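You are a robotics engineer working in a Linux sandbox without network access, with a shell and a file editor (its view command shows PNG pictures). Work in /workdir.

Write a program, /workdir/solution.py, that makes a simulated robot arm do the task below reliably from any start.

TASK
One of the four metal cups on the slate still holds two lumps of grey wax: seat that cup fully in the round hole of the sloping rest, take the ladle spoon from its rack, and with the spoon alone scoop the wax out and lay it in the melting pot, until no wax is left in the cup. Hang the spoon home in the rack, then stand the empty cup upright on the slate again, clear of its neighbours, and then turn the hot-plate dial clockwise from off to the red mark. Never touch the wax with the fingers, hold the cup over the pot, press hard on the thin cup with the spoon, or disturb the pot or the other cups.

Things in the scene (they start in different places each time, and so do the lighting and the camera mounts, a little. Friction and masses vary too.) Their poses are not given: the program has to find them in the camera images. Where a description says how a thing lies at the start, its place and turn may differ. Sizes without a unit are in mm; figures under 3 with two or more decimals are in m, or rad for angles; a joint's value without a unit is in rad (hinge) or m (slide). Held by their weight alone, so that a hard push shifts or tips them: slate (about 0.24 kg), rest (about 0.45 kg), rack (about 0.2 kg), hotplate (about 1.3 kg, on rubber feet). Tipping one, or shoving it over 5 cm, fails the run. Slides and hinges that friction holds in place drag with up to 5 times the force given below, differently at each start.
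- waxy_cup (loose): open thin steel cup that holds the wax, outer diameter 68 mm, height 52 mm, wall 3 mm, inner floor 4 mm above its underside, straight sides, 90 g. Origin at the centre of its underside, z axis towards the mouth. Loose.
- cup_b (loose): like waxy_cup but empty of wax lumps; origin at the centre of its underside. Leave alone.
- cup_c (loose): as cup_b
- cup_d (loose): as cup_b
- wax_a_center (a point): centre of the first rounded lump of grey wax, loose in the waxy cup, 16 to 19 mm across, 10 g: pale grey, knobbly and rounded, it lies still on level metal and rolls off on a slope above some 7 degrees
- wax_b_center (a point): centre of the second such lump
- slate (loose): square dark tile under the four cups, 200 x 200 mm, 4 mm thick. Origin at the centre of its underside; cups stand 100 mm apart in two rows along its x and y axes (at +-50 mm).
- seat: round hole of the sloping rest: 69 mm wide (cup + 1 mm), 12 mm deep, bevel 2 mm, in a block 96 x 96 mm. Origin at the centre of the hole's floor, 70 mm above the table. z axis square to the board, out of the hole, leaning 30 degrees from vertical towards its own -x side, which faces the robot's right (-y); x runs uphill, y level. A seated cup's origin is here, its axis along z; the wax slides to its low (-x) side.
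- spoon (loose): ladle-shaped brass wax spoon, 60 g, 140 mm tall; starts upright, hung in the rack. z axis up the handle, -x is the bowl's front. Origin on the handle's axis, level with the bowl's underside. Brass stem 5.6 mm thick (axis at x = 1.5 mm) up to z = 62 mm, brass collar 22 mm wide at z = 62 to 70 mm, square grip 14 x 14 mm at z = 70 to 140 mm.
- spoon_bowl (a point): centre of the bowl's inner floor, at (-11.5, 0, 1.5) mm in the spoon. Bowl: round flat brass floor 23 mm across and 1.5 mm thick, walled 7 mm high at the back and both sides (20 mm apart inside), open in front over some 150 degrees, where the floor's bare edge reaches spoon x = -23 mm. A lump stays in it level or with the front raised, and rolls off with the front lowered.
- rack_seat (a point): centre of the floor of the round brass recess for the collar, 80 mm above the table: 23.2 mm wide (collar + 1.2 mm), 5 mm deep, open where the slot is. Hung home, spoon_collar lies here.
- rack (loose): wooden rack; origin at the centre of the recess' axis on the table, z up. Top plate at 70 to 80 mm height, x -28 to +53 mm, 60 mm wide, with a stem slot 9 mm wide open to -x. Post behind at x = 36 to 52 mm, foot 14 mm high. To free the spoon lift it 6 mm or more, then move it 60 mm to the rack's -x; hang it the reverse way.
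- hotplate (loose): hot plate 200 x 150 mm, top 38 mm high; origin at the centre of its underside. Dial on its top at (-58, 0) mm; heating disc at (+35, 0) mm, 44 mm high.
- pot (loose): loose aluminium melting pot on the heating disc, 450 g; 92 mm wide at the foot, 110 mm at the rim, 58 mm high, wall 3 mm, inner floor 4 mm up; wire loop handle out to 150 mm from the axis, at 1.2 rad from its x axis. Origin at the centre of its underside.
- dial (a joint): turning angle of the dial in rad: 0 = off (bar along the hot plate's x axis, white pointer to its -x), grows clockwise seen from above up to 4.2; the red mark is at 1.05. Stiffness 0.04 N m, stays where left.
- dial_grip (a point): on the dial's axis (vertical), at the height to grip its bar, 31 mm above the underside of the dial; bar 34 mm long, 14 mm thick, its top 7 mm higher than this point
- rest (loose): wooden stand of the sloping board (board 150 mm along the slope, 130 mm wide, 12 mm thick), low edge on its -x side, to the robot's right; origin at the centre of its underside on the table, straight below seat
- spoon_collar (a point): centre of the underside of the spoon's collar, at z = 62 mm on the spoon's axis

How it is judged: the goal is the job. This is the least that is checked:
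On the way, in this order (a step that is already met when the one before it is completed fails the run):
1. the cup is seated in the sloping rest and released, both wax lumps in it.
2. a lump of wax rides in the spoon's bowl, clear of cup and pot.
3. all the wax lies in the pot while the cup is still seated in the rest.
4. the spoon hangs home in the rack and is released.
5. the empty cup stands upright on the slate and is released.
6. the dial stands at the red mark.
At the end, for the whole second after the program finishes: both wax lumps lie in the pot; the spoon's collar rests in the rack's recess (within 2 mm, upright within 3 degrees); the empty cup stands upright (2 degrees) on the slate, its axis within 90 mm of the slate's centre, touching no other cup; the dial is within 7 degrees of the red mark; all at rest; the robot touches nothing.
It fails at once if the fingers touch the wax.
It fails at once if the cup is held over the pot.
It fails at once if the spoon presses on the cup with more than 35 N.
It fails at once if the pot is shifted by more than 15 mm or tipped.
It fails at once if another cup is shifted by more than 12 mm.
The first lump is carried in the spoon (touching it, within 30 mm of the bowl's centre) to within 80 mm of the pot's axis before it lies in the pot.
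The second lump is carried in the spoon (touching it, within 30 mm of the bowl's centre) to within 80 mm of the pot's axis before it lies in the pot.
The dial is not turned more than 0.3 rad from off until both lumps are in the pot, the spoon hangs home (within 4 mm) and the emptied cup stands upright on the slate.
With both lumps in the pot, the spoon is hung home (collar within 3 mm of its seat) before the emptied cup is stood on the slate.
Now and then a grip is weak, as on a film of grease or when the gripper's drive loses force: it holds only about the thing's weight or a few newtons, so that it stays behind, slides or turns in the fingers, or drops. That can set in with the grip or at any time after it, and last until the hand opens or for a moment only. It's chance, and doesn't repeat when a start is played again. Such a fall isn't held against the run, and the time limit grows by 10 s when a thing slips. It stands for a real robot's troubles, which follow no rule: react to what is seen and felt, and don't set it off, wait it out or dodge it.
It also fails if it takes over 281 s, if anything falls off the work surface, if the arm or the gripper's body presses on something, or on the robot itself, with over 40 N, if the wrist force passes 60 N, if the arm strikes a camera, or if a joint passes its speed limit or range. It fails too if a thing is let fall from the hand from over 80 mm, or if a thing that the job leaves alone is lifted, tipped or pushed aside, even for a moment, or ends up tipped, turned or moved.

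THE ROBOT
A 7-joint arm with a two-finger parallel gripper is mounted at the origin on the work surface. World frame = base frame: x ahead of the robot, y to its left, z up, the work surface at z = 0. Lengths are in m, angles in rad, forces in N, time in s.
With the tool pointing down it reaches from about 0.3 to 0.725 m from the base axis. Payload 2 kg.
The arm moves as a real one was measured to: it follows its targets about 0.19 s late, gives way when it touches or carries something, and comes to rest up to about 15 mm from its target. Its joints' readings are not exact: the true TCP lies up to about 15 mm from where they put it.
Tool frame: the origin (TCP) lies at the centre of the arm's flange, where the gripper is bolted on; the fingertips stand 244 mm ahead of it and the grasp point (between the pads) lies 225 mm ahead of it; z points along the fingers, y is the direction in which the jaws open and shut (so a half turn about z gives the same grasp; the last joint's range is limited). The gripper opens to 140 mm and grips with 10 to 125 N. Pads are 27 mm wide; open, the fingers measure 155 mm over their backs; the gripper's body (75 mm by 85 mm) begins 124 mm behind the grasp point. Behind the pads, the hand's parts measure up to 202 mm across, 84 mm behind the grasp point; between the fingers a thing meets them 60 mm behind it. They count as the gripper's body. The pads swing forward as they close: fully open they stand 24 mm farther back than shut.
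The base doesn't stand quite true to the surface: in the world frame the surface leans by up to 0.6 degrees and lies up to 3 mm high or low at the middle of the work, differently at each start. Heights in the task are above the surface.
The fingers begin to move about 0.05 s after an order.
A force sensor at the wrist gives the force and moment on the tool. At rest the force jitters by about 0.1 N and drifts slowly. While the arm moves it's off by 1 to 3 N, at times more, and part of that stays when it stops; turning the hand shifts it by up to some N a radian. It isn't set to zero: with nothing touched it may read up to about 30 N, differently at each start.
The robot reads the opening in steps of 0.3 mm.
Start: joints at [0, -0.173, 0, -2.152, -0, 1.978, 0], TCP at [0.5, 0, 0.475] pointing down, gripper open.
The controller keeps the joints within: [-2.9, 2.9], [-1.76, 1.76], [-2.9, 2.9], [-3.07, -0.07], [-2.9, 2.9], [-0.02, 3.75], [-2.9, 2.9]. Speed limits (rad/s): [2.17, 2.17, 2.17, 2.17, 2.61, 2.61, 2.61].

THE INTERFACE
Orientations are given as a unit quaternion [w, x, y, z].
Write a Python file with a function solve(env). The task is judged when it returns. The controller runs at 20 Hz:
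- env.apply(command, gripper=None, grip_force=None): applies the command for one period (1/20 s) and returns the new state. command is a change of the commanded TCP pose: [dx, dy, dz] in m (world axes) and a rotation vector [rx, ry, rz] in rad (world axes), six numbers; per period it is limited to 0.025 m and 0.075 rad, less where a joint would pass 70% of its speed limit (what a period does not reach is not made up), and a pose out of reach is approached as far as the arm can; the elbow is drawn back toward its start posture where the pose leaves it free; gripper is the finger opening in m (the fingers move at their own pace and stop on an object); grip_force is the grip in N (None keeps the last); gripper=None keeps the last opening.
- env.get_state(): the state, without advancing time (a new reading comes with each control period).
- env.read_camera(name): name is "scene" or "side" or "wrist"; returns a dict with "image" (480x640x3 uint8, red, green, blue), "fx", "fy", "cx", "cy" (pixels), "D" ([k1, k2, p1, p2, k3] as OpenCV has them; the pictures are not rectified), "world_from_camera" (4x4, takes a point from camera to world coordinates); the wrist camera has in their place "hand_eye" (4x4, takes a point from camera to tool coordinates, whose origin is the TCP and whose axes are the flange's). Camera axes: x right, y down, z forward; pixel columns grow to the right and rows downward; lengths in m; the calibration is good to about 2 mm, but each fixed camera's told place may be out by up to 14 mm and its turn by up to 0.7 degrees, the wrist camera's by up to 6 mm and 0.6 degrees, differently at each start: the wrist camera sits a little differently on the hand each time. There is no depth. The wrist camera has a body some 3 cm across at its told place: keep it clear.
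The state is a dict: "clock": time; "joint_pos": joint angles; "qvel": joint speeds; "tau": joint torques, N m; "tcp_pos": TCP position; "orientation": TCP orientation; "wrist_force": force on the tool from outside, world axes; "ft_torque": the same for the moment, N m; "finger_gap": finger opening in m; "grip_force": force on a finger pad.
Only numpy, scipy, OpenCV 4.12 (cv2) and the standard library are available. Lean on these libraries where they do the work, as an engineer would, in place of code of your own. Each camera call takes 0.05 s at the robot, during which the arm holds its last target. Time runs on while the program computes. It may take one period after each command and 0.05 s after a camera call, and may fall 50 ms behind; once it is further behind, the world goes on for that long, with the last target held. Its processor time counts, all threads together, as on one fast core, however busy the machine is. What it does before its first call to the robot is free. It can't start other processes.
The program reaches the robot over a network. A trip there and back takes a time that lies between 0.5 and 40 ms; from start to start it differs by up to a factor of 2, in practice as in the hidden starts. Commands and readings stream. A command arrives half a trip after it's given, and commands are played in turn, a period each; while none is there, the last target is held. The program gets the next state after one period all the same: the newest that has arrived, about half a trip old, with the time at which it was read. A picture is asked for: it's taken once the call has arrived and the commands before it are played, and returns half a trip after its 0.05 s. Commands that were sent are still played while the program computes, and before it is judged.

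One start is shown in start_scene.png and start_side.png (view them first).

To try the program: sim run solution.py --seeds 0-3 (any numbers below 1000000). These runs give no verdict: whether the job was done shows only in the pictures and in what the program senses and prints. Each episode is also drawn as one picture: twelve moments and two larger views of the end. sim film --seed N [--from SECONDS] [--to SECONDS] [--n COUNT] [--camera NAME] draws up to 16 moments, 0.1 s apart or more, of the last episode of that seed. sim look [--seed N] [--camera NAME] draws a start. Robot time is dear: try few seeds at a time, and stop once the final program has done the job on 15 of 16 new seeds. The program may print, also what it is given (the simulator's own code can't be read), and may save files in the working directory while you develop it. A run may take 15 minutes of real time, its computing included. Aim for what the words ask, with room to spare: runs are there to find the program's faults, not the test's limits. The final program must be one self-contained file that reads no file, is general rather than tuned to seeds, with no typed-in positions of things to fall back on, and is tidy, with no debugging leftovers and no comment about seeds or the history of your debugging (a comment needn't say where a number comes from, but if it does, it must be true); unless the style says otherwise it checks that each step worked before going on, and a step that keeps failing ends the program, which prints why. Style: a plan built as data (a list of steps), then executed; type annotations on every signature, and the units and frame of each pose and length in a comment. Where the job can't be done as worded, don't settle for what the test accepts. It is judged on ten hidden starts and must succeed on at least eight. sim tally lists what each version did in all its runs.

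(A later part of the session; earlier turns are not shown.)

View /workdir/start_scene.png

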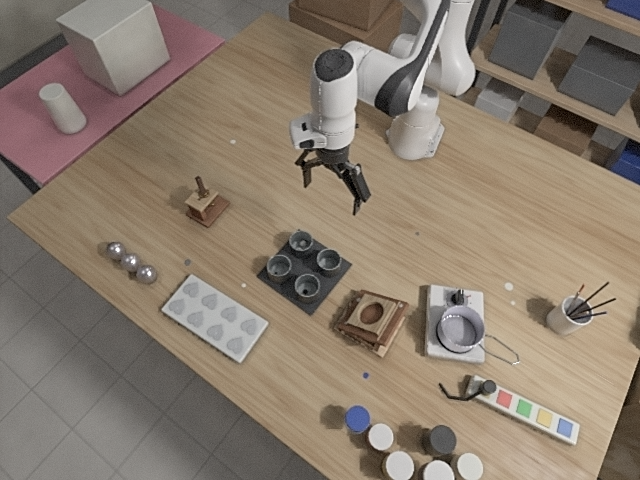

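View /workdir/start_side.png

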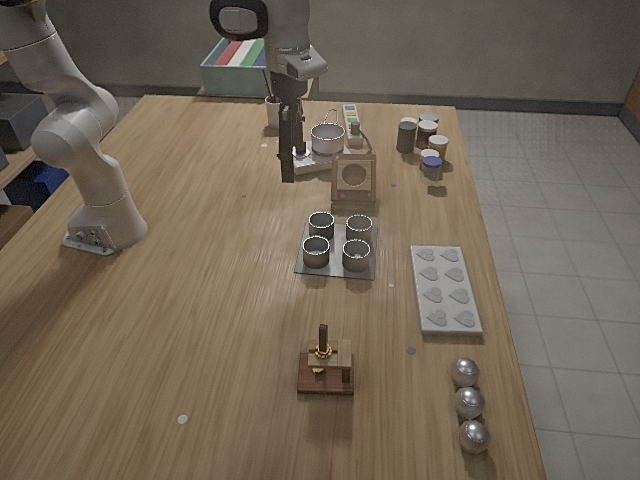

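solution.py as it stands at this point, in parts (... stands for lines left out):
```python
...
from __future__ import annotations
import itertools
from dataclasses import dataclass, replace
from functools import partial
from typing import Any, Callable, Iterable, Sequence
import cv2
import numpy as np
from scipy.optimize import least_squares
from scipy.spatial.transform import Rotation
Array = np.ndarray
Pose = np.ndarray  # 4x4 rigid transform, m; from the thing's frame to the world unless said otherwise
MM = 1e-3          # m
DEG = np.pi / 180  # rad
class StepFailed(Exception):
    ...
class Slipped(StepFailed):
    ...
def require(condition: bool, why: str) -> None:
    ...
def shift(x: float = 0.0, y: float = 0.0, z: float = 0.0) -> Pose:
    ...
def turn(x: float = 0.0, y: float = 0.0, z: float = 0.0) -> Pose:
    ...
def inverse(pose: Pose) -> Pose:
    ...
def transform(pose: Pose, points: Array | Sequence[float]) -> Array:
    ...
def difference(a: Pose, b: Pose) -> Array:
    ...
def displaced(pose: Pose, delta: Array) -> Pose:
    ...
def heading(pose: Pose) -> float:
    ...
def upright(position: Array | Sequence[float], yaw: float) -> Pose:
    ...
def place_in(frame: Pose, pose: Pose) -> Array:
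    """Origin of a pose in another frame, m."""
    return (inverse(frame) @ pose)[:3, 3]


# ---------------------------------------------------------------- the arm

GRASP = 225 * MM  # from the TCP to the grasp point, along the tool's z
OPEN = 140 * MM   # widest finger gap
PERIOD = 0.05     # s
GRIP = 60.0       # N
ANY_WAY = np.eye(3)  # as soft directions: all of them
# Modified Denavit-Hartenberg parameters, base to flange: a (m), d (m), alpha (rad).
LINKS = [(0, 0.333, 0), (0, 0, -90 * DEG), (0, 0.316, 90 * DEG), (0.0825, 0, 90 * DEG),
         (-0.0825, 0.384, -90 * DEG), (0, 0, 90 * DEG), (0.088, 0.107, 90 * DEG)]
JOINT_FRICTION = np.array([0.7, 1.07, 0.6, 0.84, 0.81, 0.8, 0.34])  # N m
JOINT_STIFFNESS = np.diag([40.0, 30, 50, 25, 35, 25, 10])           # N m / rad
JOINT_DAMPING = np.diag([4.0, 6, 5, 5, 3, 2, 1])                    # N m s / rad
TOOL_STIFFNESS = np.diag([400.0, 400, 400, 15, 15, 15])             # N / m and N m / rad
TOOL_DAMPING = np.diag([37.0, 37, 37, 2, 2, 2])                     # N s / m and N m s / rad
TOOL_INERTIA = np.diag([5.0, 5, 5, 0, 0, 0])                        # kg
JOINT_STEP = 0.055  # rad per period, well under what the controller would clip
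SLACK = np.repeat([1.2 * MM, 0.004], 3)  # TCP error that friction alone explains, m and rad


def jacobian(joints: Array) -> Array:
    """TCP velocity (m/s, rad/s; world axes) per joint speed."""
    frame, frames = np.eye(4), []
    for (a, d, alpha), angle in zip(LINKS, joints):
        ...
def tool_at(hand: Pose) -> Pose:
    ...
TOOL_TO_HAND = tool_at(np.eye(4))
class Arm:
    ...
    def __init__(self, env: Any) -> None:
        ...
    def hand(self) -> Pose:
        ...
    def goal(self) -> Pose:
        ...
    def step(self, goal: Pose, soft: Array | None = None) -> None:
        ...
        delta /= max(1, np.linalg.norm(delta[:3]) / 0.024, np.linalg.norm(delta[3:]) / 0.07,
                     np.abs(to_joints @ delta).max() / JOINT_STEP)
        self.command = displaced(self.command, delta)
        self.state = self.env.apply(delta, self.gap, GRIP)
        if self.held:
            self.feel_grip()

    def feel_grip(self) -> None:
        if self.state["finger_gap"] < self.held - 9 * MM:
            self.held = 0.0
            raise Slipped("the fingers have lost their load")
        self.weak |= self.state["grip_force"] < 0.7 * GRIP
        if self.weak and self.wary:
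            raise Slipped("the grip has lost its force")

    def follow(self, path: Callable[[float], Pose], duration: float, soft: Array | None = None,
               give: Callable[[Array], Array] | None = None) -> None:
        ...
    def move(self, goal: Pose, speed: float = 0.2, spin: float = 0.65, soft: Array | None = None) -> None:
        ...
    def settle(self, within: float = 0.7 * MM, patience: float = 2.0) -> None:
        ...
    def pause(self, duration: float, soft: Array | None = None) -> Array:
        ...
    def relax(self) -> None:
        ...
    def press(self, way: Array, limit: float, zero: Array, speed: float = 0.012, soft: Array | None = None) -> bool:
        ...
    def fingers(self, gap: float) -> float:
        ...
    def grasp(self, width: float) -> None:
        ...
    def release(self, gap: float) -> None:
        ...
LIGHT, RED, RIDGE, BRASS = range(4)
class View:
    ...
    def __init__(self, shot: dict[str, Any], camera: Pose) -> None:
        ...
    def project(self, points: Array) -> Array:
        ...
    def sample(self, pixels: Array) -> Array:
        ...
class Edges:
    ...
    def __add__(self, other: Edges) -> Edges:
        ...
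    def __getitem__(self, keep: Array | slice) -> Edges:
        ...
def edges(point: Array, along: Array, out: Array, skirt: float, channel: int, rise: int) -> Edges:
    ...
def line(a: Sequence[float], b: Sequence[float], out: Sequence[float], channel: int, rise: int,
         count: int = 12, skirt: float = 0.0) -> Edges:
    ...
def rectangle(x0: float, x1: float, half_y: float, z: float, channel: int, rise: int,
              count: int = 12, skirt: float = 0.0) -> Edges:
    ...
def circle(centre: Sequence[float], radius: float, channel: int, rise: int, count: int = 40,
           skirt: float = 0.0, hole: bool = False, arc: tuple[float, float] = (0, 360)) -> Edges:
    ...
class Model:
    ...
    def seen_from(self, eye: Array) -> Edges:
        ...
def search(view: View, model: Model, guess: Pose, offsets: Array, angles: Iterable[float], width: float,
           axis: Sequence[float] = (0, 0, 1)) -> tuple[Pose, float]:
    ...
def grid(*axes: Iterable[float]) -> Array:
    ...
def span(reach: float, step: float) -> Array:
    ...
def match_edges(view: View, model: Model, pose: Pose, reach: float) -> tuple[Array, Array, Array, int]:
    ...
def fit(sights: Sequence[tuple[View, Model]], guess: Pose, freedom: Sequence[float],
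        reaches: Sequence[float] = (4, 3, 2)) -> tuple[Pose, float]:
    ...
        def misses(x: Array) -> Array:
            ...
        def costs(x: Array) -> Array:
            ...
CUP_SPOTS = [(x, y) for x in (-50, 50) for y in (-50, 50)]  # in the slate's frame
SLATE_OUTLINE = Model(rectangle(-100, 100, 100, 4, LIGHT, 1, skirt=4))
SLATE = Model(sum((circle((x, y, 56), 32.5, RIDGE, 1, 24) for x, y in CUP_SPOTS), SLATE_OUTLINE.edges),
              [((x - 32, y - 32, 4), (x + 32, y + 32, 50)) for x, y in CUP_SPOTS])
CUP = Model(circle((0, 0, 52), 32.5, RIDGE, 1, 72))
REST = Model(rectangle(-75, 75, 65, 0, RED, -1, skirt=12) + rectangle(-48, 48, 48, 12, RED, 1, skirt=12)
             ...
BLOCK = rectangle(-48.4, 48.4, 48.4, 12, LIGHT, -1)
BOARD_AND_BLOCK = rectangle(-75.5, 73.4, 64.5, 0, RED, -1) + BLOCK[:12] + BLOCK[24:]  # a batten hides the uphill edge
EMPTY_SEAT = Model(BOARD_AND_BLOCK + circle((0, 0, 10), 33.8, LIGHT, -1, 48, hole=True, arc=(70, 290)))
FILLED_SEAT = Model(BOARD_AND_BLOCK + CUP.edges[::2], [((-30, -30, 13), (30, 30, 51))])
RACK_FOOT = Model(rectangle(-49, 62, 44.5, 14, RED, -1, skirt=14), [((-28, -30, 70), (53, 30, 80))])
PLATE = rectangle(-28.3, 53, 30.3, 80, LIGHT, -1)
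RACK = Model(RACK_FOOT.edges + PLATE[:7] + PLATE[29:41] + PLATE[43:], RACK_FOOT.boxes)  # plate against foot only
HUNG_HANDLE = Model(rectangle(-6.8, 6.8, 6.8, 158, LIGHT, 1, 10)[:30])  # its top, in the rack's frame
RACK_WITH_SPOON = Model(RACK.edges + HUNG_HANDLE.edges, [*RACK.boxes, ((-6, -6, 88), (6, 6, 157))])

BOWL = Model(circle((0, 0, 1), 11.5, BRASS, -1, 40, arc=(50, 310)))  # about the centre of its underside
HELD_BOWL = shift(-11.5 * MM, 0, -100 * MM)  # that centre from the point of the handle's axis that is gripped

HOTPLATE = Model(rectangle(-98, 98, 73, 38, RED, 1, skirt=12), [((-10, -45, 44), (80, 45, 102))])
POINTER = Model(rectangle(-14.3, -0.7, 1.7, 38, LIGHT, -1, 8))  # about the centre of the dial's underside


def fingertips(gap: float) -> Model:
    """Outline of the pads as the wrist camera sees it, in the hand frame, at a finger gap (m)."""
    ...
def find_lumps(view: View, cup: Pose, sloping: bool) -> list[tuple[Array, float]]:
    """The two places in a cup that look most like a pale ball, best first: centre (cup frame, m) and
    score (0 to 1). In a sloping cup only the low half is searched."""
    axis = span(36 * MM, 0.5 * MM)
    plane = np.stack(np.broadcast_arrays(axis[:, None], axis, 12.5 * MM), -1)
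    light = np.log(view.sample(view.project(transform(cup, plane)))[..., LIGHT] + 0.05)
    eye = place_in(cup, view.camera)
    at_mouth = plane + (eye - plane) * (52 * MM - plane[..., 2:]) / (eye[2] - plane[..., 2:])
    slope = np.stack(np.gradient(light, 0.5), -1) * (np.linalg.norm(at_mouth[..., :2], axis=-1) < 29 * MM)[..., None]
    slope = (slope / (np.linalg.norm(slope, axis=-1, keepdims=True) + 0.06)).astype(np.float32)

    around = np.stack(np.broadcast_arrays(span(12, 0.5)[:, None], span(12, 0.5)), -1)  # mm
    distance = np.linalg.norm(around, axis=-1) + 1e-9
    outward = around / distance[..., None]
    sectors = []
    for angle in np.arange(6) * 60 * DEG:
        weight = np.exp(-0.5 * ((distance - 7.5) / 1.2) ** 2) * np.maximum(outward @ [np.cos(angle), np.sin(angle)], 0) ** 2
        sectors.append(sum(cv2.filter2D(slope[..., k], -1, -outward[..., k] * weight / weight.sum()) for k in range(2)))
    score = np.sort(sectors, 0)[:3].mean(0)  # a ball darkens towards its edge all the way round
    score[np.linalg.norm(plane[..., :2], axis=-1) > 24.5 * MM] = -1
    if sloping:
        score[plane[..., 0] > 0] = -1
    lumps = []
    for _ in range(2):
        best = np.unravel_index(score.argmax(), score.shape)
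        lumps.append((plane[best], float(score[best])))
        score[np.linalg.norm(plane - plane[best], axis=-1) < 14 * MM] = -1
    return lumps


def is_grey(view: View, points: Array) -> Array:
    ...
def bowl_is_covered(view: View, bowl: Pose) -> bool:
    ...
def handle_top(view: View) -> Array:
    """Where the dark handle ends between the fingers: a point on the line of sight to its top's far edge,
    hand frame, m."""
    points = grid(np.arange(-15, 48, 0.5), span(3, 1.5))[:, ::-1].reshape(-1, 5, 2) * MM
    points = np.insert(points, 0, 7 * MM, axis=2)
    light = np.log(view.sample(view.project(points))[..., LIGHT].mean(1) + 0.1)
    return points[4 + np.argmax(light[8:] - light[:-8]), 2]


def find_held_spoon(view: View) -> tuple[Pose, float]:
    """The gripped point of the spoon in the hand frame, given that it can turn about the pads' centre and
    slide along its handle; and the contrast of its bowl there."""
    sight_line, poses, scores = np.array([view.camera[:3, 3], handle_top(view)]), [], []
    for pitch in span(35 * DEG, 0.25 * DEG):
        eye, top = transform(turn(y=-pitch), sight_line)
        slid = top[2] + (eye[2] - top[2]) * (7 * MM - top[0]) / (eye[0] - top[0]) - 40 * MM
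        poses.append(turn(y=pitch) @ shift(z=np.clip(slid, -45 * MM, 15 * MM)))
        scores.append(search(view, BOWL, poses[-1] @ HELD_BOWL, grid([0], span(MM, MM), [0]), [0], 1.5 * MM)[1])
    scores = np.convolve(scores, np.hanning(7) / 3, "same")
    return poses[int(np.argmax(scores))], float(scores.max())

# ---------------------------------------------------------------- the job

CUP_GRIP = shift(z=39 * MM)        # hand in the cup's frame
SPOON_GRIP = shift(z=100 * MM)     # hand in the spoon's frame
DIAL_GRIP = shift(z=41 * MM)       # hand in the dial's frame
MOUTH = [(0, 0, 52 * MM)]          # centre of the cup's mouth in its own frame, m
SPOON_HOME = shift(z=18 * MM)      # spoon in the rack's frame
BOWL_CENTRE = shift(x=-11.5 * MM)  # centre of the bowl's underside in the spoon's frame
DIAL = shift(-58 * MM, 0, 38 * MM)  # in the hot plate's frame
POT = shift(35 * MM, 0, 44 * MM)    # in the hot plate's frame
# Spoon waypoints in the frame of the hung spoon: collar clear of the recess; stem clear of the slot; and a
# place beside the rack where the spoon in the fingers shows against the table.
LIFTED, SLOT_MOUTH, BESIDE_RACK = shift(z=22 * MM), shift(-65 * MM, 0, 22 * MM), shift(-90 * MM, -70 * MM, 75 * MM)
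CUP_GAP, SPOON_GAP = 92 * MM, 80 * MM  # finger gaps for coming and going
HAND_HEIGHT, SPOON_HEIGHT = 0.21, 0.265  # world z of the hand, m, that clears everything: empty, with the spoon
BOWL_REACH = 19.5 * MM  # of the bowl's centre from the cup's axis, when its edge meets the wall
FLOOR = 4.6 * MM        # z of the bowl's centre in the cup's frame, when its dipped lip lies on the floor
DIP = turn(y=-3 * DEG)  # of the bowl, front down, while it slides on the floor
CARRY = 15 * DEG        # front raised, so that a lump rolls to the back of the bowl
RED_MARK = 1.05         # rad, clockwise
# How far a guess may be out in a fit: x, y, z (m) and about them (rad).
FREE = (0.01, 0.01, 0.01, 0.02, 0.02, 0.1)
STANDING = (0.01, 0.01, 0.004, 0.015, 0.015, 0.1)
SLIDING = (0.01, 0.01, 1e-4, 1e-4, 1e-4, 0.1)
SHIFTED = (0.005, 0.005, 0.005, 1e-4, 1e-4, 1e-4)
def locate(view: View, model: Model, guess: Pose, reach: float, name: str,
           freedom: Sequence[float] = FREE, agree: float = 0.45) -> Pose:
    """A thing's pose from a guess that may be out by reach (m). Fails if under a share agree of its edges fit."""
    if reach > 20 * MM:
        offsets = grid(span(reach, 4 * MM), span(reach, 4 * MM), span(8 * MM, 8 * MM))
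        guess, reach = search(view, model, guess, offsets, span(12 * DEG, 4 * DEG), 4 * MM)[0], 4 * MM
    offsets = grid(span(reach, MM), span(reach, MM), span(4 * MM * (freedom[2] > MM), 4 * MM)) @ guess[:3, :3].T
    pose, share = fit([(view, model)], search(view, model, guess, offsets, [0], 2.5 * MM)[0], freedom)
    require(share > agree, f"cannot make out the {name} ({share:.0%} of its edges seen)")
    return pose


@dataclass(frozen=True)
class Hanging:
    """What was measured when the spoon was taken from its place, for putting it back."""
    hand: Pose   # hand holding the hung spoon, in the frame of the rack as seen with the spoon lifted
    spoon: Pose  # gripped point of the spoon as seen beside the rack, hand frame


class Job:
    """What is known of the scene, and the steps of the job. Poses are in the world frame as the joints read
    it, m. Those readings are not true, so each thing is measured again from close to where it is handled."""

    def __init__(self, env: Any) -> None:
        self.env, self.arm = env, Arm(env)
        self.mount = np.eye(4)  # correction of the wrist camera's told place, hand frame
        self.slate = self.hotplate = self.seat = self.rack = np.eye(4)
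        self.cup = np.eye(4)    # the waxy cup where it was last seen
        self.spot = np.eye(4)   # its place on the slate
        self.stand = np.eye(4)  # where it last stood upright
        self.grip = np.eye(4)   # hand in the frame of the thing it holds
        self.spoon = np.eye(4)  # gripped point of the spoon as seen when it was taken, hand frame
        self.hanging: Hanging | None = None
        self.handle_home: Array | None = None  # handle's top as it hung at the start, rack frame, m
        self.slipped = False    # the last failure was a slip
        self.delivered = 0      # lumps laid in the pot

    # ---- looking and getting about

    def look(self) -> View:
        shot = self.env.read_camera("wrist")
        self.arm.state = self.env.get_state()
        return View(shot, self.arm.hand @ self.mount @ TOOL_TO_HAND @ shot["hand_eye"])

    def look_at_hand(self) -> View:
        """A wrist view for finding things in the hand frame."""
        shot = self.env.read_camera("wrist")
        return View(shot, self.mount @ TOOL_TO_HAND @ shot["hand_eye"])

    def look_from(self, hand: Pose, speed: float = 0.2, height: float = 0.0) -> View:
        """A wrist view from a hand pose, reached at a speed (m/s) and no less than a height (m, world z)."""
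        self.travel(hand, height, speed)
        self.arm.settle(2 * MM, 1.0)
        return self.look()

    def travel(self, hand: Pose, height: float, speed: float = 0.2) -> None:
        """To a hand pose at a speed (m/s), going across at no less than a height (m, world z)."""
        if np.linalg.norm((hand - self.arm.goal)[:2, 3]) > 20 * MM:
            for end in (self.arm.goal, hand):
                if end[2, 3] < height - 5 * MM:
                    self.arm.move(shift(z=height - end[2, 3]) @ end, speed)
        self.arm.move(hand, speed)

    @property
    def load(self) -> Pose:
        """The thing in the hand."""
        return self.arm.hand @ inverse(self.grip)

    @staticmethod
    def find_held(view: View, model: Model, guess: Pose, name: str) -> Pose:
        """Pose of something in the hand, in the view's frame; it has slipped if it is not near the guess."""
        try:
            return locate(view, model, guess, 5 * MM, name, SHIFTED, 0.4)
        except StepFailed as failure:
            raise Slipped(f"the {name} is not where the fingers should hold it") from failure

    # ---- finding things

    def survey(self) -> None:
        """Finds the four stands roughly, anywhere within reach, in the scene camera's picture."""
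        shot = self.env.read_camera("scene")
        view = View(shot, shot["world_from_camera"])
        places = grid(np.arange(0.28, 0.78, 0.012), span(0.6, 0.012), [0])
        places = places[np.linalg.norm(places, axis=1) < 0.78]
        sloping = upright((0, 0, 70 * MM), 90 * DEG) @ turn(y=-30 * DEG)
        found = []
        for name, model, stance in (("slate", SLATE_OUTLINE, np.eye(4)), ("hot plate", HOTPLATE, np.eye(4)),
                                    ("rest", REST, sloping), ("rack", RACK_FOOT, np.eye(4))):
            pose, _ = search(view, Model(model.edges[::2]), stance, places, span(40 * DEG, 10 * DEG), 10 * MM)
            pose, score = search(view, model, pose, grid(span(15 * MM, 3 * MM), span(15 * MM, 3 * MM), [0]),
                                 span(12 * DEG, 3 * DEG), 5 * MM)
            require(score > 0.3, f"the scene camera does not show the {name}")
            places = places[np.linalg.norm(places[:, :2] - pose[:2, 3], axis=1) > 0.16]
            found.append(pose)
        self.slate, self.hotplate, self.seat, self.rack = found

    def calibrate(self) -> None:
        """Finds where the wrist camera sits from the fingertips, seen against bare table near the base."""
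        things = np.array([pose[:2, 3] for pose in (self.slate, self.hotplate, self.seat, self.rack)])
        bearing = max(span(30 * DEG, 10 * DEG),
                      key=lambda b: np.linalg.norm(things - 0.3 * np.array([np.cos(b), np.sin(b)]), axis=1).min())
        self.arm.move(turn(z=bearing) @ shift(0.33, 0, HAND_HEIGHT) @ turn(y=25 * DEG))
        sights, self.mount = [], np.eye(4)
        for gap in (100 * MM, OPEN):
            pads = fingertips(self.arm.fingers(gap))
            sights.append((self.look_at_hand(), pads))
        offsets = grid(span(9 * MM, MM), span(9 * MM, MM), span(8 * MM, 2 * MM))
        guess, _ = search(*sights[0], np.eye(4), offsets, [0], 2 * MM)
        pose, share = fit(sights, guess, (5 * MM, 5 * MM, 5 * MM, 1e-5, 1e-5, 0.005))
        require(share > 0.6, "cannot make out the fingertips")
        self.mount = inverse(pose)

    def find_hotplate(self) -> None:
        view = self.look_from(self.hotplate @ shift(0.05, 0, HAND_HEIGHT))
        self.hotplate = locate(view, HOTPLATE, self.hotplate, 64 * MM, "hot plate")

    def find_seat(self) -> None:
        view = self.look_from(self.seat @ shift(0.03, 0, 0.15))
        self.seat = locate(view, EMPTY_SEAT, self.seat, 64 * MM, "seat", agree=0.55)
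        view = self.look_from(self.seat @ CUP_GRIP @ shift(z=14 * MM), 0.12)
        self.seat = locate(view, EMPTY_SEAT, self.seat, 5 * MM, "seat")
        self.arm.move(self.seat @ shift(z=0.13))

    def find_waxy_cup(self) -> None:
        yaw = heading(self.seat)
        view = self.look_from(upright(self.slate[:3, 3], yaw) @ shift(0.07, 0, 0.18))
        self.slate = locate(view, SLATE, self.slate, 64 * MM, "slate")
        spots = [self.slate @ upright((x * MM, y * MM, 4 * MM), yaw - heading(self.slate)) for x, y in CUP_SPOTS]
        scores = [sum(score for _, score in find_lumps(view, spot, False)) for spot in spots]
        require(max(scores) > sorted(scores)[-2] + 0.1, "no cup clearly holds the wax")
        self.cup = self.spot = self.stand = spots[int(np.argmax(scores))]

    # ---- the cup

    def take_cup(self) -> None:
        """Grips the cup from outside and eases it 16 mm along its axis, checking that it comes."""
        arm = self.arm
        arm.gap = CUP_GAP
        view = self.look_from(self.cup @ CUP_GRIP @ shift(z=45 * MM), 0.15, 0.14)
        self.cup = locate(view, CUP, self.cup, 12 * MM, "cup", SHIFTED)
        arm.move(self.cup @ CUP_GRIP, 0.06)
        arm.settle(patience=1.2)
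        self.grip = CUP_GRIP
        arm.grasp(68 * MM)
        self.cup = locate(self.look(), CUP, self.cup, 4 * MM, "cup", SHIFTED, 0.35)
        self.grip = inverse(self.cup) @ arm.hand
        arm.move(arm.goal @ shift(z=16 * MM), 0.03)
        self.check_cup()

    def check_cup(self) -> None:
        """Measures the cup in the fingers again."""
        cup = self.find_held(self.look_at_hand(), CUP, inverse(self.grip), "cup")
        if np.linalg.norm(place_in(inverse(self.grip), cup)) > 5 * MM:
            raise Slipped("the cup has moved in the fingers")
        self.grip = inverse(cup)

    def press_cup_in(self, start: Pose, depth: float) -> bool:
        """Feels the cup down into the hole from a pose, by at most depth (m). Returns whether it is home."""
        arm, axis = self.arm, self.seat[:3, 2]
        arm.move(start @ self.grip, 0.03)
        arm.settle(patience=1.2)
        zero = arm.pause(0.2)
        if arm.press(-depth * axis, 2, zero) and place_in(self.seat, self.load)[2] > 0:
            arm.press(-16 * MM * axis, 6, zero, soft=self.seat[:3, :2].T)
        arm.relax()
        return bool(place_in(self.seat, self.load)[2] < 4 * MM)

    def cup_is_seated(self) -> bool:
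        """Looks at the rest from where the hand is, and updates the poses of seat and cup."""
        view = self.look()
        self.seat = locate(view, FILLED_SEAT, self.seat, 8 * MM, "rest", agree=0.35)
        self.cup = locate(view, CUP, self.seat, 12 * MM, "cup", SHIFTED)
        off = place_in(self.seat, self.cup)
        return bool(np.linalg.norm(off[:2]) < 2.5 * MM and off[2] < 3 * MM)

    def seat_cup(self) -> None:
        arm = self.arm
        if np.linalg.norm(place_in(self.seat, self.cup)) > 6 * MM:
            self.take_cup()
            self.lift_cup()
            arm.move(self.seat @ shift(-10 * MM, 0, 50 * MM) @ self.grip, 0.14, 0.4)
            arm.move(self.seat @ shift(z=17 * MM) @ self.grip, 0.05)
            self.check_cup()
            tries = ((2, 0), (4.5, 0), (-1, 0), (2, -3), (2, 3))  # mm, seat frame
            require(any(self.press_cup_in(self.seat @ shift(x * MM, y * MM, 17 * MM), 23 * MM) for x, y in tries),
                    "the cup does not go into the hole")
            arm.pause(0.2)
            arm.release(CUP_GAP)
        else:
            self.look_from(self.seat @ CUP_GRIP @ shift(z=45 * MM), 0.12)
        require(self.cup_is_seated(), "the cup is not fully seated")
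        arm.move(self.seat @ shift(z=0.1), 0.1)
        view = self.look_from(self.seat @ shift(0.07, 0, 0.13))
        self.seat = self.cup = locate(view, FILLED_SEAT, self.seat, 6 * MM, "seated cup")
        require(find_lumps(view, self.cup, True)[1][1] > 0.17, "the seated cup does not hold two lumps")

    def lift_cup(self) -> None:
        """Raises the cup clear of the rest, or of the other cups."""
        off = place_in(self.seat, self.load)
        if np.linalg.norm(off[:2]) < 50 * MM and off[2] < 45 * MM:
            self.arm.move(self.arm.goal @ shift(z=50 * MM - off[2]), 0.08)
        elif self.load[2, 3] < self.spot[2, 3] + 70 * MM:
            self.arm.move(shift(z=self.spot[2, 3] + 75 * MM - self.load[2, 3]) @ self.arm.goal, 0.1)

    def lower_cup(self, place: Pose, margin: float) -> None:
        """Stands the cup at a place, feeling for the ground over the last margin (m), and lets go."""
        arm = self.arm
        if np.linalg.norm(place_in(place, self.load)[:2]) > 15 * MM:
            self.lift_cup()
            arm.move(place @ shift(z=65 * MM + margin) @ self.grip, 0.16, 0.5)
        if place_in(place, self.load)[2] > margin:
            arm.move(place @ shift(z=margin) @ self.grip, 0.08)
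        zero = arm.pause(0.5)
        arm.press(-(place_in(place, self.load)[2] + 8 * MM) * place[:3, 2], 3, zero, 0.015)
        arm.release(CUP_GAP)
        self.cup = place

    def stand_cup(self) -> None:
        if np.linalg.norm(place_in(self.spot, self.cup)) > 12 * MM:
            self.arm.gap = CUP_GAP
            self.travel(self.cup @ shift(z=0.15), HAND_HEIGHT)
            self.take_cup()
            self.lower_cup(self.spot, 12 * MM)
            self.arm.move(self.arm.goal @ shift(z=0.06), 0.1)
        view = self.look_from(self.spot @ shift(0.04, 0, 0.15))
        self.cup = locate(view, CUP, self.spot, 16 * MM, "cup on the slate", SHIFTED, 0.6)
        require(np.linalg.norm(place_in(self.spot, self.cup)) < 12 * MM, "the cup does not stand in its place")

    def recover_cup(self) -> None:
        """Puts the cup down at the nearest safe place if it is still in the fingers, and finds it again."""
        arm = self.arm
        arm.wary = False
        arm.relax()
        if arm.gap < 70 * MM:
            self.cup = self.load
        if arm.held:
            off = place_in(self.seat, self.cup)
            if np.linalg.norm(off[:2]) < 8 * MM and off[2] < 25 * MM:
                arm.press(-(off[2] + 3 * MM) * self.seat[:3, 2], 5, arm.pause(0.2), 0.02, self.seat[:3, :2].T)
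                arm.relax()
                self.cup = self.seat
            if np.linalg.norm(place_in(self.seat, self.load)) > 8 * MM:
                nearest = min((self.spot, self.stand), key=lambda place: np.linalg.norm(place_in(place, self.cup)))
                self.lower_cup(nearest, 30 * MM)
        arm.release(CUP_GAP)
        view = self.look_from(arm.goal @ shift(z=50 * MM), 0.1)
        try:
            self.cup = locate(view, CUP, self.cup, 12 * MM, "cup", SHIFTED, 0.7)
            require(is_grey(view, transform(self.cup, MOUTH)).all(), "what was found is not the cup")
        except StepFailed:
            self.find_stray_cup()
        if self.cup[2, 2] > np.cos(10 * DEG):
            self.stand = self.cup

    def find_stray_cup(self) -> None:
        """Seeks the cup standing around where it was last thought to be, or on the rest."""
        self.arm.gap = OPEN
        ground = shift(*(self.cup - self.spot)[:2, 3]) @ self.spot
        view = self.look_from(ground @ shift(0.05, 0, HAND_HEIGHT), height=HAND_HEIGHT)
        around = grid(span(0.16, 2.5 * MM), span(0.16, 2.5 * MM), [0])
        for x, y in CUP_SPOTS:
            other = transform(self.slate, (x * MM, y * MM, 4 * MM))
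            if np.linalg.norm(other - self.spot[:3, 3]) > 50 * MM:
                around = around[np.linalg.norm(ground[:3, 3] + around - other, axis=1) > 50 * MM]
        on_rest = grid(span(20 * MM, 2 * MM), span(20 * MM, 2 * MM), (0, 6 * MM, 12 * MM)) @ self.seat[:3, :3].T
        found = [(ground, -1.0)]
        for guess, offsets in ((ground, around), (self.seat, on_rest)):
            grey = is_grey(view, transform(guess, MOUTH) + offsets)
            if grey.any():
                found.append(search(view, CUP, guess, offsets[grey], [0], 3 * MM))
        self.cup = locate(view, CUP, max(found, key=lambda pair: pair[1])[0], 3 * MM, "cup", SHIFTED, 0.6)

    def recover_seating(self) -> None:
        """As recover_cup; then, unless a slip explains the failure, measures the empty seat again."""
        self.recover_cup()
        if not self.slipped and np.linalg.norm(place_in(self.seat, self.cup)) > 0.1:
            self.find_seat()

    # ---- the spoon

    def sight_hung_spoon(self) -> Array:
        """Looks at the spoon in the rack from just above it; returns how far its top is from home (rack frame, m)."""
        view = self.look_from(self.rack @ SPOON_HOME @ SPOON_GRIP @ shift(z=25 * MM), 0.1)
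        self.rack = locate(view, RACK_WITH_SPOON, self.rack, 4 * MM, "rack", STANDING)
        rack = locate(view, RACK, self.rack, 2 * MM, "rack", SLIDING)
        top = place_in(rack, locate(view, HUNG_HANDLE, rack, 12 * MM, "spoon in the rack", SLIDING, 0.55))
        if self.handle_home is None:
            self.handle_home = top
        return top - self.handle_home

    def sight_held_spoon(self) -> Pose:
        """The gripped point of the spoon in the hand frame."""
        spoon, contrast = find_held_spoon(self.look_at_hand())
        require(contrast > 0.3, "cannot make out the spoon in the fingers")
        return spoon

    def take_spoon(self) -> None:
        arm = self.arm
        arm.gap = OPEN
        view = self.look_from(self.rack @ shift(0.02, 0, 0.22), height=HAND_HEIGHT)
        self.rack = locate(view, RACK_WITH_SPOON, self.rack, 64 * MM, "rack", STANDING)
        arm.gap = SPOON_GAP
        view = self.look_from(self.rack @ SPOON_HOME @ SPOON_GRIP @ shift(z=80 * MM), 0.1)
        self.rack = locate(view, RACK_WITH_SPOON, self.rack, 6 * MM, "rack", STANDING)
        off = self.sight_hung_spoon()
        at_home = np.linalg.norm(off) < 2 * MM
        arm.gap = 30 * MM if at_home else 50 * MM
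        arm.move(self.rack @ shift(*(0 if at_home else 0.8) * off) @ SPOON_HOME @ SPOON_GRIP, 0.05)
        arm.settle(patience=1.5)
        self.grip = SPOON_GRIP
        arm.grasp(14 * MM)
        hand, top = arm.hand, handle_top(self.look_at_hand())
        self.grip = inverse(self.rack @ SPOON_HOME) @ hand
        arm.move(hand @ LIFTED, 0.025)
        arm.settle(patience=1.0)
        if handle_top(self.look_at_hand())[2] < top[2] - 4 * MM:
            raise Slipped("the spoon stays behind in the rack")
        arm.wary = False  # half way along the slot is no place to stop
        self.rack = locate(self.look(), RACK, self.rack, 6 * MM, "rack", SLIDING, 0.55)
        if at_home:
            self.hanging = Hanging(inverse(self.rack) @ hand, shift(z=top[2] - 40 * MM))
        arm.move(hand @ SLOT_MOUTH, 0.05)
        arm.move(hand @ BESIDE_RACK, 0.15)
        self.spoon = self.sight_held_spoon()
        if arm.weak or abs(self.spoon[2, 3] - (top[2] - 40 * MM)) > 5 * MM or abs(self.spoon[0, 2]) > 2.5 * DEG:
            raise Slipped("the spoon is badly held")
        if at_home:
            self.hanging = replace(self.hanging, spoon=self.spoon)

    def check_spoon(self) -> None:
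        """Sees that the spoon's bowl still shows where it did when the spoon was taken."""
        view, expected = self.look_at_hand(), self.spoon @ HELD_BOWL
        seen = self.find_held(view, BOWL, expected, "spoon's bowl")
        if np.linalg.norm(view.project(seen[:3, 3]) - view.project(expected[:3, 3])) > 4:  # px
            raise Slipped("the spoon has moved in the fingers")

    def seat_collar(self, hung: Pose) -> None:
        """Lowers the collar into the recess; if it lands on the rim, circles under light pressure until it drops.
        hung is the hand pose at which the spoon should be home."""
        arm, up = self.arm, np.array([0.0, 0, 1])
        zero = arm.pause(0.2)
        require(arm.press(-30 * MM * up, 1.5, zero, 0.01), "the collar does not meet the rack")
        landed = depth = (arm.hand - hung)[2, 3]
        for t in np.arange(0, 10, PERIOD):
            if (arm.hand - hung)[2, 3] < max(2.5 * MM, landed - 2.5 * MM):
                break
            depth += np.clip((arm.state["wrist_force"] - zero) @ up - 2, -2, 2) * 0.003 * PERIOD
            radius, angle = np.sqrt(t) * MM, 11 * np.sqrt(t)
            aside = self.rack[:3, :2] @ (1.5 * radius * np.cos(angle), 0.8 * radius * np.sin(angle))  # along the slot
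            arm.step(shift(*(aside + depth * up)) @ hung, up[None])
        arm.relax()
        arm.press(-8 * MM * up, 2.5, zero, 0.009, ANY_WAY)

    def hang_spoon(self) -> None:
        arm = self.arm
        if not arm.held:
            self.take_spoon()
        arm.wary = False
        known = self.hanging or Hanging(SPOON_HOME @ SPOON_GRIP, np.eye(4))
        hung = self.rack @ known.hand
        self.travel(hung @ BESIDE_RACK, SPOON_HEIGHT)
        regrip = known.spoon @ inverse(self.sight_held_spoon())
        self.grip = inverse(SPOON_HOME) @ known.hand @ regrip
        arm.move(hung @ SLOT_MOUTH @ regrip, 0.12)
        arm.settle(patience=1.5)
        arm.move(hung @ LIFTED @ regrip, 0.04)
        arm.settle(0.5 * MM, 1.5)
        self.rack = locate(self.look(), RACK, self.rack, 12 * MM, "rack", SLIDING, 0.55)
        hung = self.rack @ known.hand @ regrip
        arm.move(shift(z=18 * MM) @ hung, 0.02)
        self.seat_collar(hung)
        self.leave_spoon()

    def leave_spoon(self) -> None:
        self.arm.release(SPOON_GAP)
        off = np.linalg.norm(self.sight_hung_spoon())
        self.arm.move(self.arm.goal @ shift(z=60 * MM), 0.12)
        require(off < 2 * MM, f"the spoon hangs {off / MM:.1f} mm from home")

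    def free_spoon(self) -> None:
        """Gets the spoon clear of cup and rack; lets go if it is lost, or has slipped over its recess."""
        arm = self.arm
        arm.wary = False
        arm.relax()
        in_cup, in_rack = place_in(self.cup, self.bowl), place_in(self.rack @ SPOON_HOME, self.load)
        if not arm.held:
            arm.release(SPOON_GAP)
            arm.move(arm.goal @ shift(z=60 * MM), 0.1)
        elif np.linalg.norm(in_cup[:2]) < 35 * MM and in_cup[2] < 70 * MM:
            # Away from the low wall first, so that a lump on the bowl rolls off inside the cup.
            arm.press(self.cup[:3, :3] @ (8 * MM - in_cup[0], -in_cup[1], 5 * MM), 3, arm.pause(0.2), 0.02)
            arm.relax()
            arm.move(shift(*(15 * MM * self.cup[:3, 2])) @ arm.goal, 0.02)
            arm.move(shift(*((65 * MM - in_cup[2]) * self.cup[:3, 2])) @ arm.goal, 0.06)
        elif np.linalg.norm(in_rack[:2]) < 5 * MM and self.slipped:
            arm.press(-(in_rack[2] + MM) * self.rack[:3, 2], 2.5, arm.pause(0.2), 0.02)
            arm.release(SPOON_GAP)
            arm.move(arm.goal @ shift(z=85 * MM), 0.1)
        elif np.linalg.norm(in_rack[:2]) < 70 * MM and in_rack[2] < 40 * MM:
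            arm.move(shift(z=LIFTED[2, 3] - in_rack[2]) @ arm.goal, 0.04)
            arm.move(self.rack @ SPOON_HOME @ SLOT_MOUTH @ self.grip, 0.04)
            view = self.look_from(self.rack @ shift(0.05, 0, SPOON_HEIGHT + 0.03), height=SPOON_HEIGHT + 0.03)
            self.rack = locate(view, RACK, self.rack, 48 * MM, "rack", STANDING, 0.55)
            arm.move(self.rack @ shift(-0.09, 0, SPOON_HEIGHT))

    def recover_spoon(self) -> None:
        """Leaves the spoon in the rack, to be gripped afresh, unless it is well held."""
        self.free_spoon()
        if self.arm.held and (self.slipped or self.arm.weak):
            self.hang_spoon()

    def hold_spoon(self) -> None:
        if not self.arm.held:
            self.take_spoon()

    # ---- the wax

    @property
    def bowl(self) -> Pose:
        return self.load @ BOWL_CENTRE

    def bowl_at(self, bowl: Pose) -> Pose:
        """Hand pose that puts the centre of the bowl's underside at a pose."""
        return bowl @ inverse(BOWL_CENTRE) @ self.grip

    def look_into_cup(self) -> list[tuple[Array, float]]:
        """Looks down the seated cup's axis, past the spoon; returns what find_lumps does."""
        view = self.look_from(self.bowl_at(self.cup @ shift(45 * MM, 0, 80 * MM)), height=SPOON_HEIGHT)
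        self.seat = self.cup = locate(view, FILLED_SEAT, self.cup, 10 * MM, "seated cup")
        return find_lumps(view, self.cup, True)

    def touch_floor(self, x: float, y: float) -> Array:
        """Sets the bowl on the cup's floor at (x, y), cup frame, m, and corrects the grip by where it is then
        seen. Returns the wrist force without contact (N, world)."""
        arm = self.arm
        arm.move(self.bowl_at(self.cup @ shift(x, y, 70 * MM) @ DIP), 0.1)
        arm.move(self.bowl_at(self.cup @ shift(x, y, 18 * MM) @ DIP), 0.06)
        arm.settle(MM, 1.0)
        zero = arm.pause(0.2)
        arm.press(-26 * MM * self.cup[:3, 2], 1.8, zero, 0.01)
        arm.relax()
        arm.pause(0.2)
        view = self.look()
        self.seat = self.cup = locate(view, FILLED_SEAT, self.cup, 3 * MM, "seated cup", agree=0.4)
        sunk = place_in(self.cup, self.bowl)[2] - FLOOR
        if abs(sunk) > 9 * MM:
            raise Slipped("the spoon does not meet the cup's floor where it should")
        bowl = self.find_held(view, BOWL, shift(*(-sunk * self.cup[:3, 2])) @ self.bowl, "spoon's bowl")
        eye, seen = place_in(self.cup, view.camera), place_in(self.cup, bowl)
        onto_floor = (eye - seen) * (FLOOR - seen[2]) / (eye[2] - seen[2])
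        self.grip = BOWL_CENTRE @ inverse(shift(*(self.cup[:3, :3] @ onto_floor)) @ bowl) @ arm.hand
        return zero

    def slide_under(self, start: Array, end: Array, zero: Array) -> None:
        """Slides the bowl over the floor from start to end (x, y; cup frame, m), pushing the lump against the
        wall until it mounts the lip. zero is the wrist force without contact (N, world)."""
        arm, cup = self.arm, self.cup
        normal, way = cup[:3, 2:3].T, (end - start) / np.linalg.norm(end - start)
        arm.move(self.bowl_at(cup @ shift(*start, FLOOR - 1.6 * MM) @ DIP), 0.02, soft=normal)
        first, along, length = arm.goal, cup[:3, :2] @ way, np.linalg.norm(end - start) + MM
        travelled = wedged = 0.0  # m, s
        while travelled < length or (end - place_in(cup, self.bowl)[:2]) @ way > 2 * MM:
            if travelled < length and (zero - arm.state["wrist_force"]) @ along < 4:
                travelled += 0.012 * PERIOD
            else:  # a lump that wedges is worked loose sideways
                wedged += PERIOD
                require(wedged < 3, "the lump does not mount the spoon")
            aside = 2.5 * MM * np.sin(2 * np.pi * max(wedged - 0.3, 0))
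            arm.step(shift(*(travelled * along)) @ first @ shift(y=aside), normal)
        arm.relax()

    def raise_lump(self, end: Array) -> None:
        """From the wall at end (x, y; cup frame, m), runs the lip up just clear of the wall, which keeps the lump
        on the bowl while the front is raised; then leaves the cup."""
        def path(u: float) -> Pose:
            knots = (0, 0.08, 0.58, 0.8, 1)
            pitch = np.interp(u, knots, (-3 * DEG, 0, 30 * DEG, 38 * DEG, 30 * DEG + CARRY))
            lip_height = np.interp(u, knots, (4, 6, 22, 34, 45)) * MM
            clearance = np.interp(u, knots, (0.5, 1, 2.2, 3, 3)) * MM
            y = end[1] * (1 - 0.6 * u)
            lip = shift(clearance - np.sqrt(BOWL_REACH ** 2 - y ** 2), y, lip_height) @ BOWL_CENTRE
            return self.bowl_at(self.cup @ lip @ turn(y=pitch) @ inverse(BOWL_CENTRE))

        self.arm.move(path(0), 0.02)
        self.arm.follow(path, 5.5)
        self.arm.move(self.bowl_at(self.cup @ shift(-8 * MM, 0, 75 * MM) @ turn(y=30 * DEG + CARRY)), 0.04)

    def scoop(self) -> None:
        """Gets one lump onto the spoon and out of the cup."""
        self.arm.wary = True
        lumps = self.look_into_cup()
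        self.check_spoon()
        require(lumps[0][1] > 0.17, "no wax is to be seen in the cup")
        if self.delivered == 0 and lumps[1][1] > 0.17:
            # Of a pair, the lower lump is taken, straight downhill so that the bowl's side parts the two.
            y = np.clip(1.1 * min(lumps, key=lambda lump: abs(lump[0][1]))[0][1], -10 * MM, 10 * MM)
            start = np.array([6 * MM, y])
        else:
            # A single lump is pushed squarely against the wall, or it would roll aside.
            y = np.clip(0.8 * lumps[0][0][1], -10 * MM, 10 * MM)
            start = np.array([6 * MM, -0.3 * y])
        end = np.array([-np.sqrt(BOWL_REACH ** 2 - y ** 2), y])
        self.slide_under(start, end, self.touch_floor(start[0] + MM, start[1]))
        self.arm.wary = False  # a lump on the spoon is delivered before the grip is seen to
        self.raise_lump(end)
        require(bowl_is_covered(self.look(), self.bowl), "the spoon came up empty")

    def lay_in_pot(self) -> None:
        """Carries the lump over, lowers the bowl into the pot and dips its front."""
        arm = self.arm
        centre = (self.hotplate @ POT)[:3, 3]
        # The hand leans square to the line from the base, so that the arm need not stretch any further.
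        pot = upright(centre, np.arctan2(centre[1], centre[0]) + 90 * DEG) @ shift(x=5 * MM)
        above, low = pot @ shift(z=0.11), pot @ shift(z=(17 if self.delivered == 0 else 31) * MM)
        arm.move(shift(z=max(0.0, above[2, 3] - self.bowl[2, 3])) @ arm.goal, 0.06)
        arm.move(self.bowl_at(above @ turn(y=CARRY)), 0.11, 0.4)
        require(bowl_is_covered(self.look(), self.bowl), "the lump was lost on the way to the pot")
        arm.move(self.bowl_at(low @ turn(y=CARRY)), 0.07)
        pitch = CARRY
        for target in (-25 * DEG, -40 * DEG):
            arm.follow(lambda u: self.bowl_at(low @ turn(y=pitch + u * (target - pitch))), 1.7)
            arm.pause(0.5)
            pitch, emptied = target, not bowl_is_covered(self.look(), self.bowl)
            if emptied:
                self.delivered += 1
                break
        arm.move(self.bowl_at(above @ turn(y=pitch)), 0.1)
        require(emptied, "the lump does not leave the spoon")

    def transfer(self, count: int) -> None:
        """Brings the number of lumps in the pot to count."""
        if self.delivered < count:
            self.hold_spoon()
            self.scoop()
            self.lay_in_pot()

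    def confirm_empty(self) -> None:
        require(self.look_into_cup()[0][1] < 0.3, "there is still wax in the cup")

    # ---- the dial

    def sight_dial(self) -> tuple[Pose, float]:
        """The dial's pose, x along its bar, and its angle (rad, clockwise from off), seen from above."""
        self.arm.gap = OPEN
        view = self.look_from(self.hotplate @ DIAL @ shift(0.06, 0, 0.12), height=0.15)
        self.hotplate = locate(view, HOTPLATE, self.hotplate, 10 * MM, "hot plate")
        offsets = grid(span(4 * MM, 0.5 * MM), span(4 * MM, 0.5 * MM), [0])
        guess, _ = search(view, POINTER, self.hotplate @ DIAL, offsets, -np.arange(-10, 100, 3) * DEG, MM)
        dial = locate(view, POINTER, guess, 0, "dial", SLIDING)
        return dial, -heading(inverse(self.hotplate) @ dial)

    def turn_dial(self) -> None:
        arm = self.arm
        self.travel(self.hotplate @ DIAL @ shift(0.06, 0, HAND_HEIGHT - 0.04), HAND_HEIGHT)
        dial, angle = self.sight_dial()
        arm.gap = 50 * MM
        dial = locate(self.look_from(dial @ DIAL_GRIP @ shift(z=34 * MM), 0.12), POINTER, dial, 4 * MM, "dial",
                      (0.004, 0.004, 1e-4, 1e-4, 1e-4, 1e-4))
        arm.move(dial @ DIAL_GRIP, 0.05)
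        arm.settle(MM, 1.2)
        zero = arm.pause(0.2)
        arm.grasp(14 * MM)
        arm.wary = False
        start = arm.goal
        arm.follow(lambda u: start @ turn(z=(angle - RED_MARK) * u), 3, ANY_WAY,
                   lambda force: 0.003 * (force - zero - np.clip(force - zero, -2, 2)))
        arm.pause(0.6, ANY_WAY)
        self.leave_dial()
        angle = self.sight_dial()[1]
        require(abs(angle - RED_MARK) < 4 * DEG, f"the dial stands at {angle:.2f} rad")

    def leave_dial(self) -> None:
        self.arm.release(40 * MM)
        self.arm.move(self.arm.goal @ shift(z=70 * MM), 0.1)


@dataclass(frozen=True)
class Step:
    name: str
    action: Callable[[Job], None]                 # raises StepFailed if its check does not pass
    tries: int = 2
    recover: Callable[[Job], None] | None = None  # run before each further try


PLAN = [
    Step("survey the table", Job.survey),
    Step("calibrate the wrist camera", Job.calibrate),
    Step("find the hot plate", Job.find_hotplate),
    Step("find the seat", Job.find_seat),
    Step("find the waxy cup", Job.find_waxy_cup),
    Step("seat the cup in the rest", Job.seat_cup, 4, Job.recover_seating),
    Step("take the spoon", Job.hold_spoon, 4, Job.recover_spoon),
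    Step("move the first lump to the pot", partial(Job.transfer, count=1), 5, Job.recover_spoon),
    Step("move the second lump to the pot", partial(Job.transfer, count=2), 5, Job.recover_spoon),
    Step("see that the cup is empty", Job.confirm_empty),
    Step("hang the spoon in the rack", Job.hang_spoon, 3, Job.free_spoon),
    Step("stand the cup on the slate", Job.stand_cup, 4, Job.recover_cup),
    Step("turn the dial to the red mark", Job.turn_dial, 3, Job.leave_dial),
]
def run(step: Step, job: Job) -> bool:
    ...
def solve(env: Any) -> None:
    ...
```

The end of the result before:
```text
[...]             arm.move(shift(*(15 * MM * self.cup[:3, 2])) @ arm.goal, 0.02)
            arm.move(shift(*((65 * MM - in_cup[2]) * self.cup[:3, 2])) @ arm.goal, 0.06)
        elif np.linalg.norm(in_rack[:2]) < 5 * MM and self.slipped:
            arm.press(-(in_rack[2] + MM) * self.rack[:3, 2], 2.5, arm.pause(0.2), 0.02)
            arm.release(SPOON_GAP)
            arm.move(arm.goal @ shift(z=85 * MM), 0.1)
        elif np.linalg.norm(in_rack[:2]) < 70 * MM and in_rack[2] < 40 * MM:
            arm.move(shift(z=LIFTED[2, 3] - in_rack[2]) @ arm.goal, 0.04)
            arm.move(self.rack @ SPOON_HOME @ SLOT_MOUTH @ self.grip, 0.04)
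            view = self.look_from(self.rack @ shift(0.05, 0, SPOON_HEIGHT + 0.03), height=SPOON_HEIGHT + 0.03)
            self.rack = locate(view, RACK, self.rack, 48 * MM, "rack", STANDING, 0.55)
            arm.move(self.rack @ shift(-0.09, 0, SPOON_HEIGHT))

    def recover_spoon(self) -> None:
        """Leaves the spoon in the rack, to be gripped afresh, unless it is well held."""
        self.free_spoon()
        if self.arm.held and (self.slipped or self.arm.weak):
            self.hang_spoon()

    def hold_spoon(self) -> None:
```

```bash
cd /workdir && python3 - <<'E'
exec(open('dev/sub.py').read())
sub(D,"        weight = np.exp(-0.5 * ((distance - 7.5) / 1.2) ** 2) * np.maximum(outward @ [np.cos(angle), np.sin(angle)], 0) ** 2\n","        weight = ring * np.maximum(outward @ [np.cos(angle), np.sin(angle)], 0) ** 2\n")
sub(D,"    outward = around / distance[..., None]\n","    outward, ring = around / distance[..., None], np.exp(-0.5 * ((distance - 7.5) / 1.2) ** 2)\n")
sub(D,"HELD_BOWL = shift(-11.5 * MM, 0, -100 * MM)  # that centre from the point of the handle's axis that is gripped\n","""# From the gripped point of the handle's axis, in the spoon's axes, m: that centre; and the handle's top.
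HELD_BOWL, HELD_TOP = shift(-11.5 * MM, 0, -100 * MM), 40 * MM
""")
sub(D,"/ (eye[0] - top[0]) - 40 * MM","/ (eye[0] - top[0]) - HELD_TOP")
sub(D,'''    points = grid(np.arange(-15, 48, 0.5), span(3, 1.5))[:, ::-1].reshape(-1, 5, 2) * MM
    points = np.insert(points, 0, 7 * MM, axis=2)
''','''    points = np.stack(np.broadcast_arrays(7.0, span(3, 1.5), np.arange(-15, 48, 0.5)[:, None]), -1) * MM
''')
sub(J,'''        hand, top = arm.hand, handle_top(self.look_at_hand())
''','''        hand, height = arm.hand, handle_top(self.look_at_hand())[2] - HELD_TOP
''')
sub(J,"if handle_top(self.look_at_hand())[2] < top[2] - 4 * MM:","if handle_top(self.look_at_hand())[2] - HELD_TOP < height - 4 * MM:")
sub(J,"shift(z=top[2] - 40 * MM))","shift(z=height))")
sub(J,"(top[2] - 40 * MM)) > 5","height) > 5")
between(J,"CUP_GRIP = shift","# Spoon waypoints",'''CUP_GRIP = shift(z=39 * MM)         # hand in the cup's frame, m
MOUTH = [(0, 0, 52 * MM)]           # centre of the cup's mouth in the cup's frame, m
SPOON_GRIP = shift(z=100 * MM)      # hand in the spoon's frame, m
BOWL_CENTRE = shift(x=-11.5 * MM)   # centre of the bowl's underside in the spoon's frame, m
SPOON_HOME = shift(z=18 * MM)       # hung spoon in the rack's frame, m
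DIAL = shift(-58 * MM, 0, 38 * MM)  # centre of the dial's underside in the hot plate's frame, m
DIAL_GRIP = shift(z=41 * MM)        # hand in the dial's frame, m
POT = shift(35 * MM, 0, 44 * MM)    # centre of the pot's underside in the hot plate's frame, m
''')
sub(J,"# Spoon waypoints in the frame of the hung spoon: collar","# Spoon waypoints in the frame of the hung spoon, m: collar")
sub(J,"stem clear of the slot; and a\n# place beside","stem clear of the slot; and\n# a place beside")
sub(J,"# finger gaps for coming and going","# finger gaps for coming and going, m")
sub(J,"# of the bowl's centre from the cup's axis, when its edge meets the wall","# of the bowl's centre from the cup's axis when its edge meets the wall, m")
sub(J,"# z of the bowl's centre in the cup's frame, when its dipped lip lies on the floor","# z of the bowl's centre in the cup's frame when its dipped lip lies on the floor, m")
sub(J,"# front raised, so that","# rad, front raised, so that")
sub(J,"m. Those readings are not true, so each thing is measured again from close to where it is handled.","m; offsets multiplied onto a pose from the right are in that thing's own frame, m. The joints' readings\n    are not true, so each thing is measured again from close to where it is handled.")
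for a,d in [("find_hotplate","Measures the hot plate from above."),("find_seat","Measures the empty seat from above, then from where the hand will be with the cup."),
 ("find_waxy_cup","Measures the slate from above and picks the cup that shows two lumps."),("seat_cup","Puts the cup into the hole of the rest, and sees that it sits there with both lumps."),
 ("stand_cup","Brings the cup back to its place on the slate, and sees that it stands there."),("take_spoon","Grips the hung spoon, draws it out of the rack and sees how it sits in the fingers."),
 ("hang_spoon","Retraces the way out of the rack, allowing for how the spoon has since moved in the fingers."),("leave_spoon","Lets go of the spoon and sees that it hangs home."),
 ("turn_dial","Turns the dial by what it lacks, yielding sideways, and reads it again.")]:
    sub(J,f"    def {a}(self) -> None:\n",f'    def {a}(self) -> None:\n        """{d}"""\n')
sub(J,'''            arm.move(self.rack @ SPOON_HOME @ SLOT_MOUTH @ self.grip, 0.04)
''','''            arm.move(self.rack @ SPOON_HOME @ SLOT_MOUTH @ self.grip, 0.04)
            # The rack may have been nudged, so it is measured again from above.
''')
between(B,"GRASP = 225","# Modified",'''GRASP = 225 * MM     # from the TCP to the grasp point along the tool's z, m
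OPEN = 140 * MM      # widest finger gap, m
PERIOD = 0.05        # s
GRIP = 60.0          # N
ANY_WAY = np.eye(3)  # as soft directions: all of them
''')
sub(B,"JOINT_STEP = 0.055  # rad per period, well under what the controller would clip\nSLACK = np.repeat([1.2 * MM, 0.004], 3)  # TCP error that friction alone explains, m and rad","JOINT_STEP = 0.055                       # rad per period, well under what the controller would clip\nSLACK = np.repeat([1.2 * MM, 0.004], 3)  # TCP error that friction alone explains, m and rad")
sub(B,"    def feel_grip(self) -> None:\n",'    def feel_grip(self) -> None:\n        """Watches the gap and the force of the fingers while they hold something."""\n')
E
cat src/*.py > solution.py; awk 'length>120{print FILENAME":"FNR": "length}' src/*.py; python3 dev/t1.py | head -8; sim run solution.py --seeds 100-103
```

```text
seed 100: ran (179.02 s, 2.19 s of it while the program computed)
  peaks (forces smoothed over 0.04 s; joint_speed as a share of its limit): {'wrist_N': 5.19, 'joint_speed': 0.47}
  printed:
    133.8 s: stand the cup on the slate: the grip has lost its force
    141.7 s: stand the cup on the slate: the grip has lost its force
    Done after 178 s.
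seed 101: ran (164.55 s, 2.18 s of it while the program computed)
  peaks (forces smoothed over 0.04 s; joint_speed as a share of its limit): {'wrist_N': 3.85, 'joint_speed': 0.45}
  printed:
    Done after 163 s.
seed 102: ran (198.72 s, 2.55 s of it while the program computed)
  peaks (forces smoothed over 0.04 s; joint_speed as a share of its limit): {'wrist_N': 6.95, 'joint_speed': 0.47}
  printed:
    41.5 s: seat the cup in the rest: the cup does not go into the hole
    Done after 197 s.
seed 103: ran (156.81 s, 2.11 s of it while the program computed)
  peaks (forces smoothed over 0.04 s; joint_speed as a share of its limit): {'wrist_N': 4.64, 'joint_speed': 0.46}
  printed:
    Done after 155 s.
seed 100 drawn, picture: /workdir/pics/film_65_100.png
seed 101 drawn, picture: /workdir/pics/film_65_101.png
seed 102 drawn, picture: /workdir/pics/film_65_102.png
seed 103 drawn, picture: /workdir/pics/film_65_103.png
4 run
Traceback (most recent call last):
  File "/workdir/dev/t1.py", line 4, in <module>
    log,shots,notes=load(r);N=[x for x in notes if isinstance(x,tuple) and x[0]=='HELD_SPOON'];cam=N[0][2]
                                                                                                   ~^^^
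IndexError: list index out of range
```

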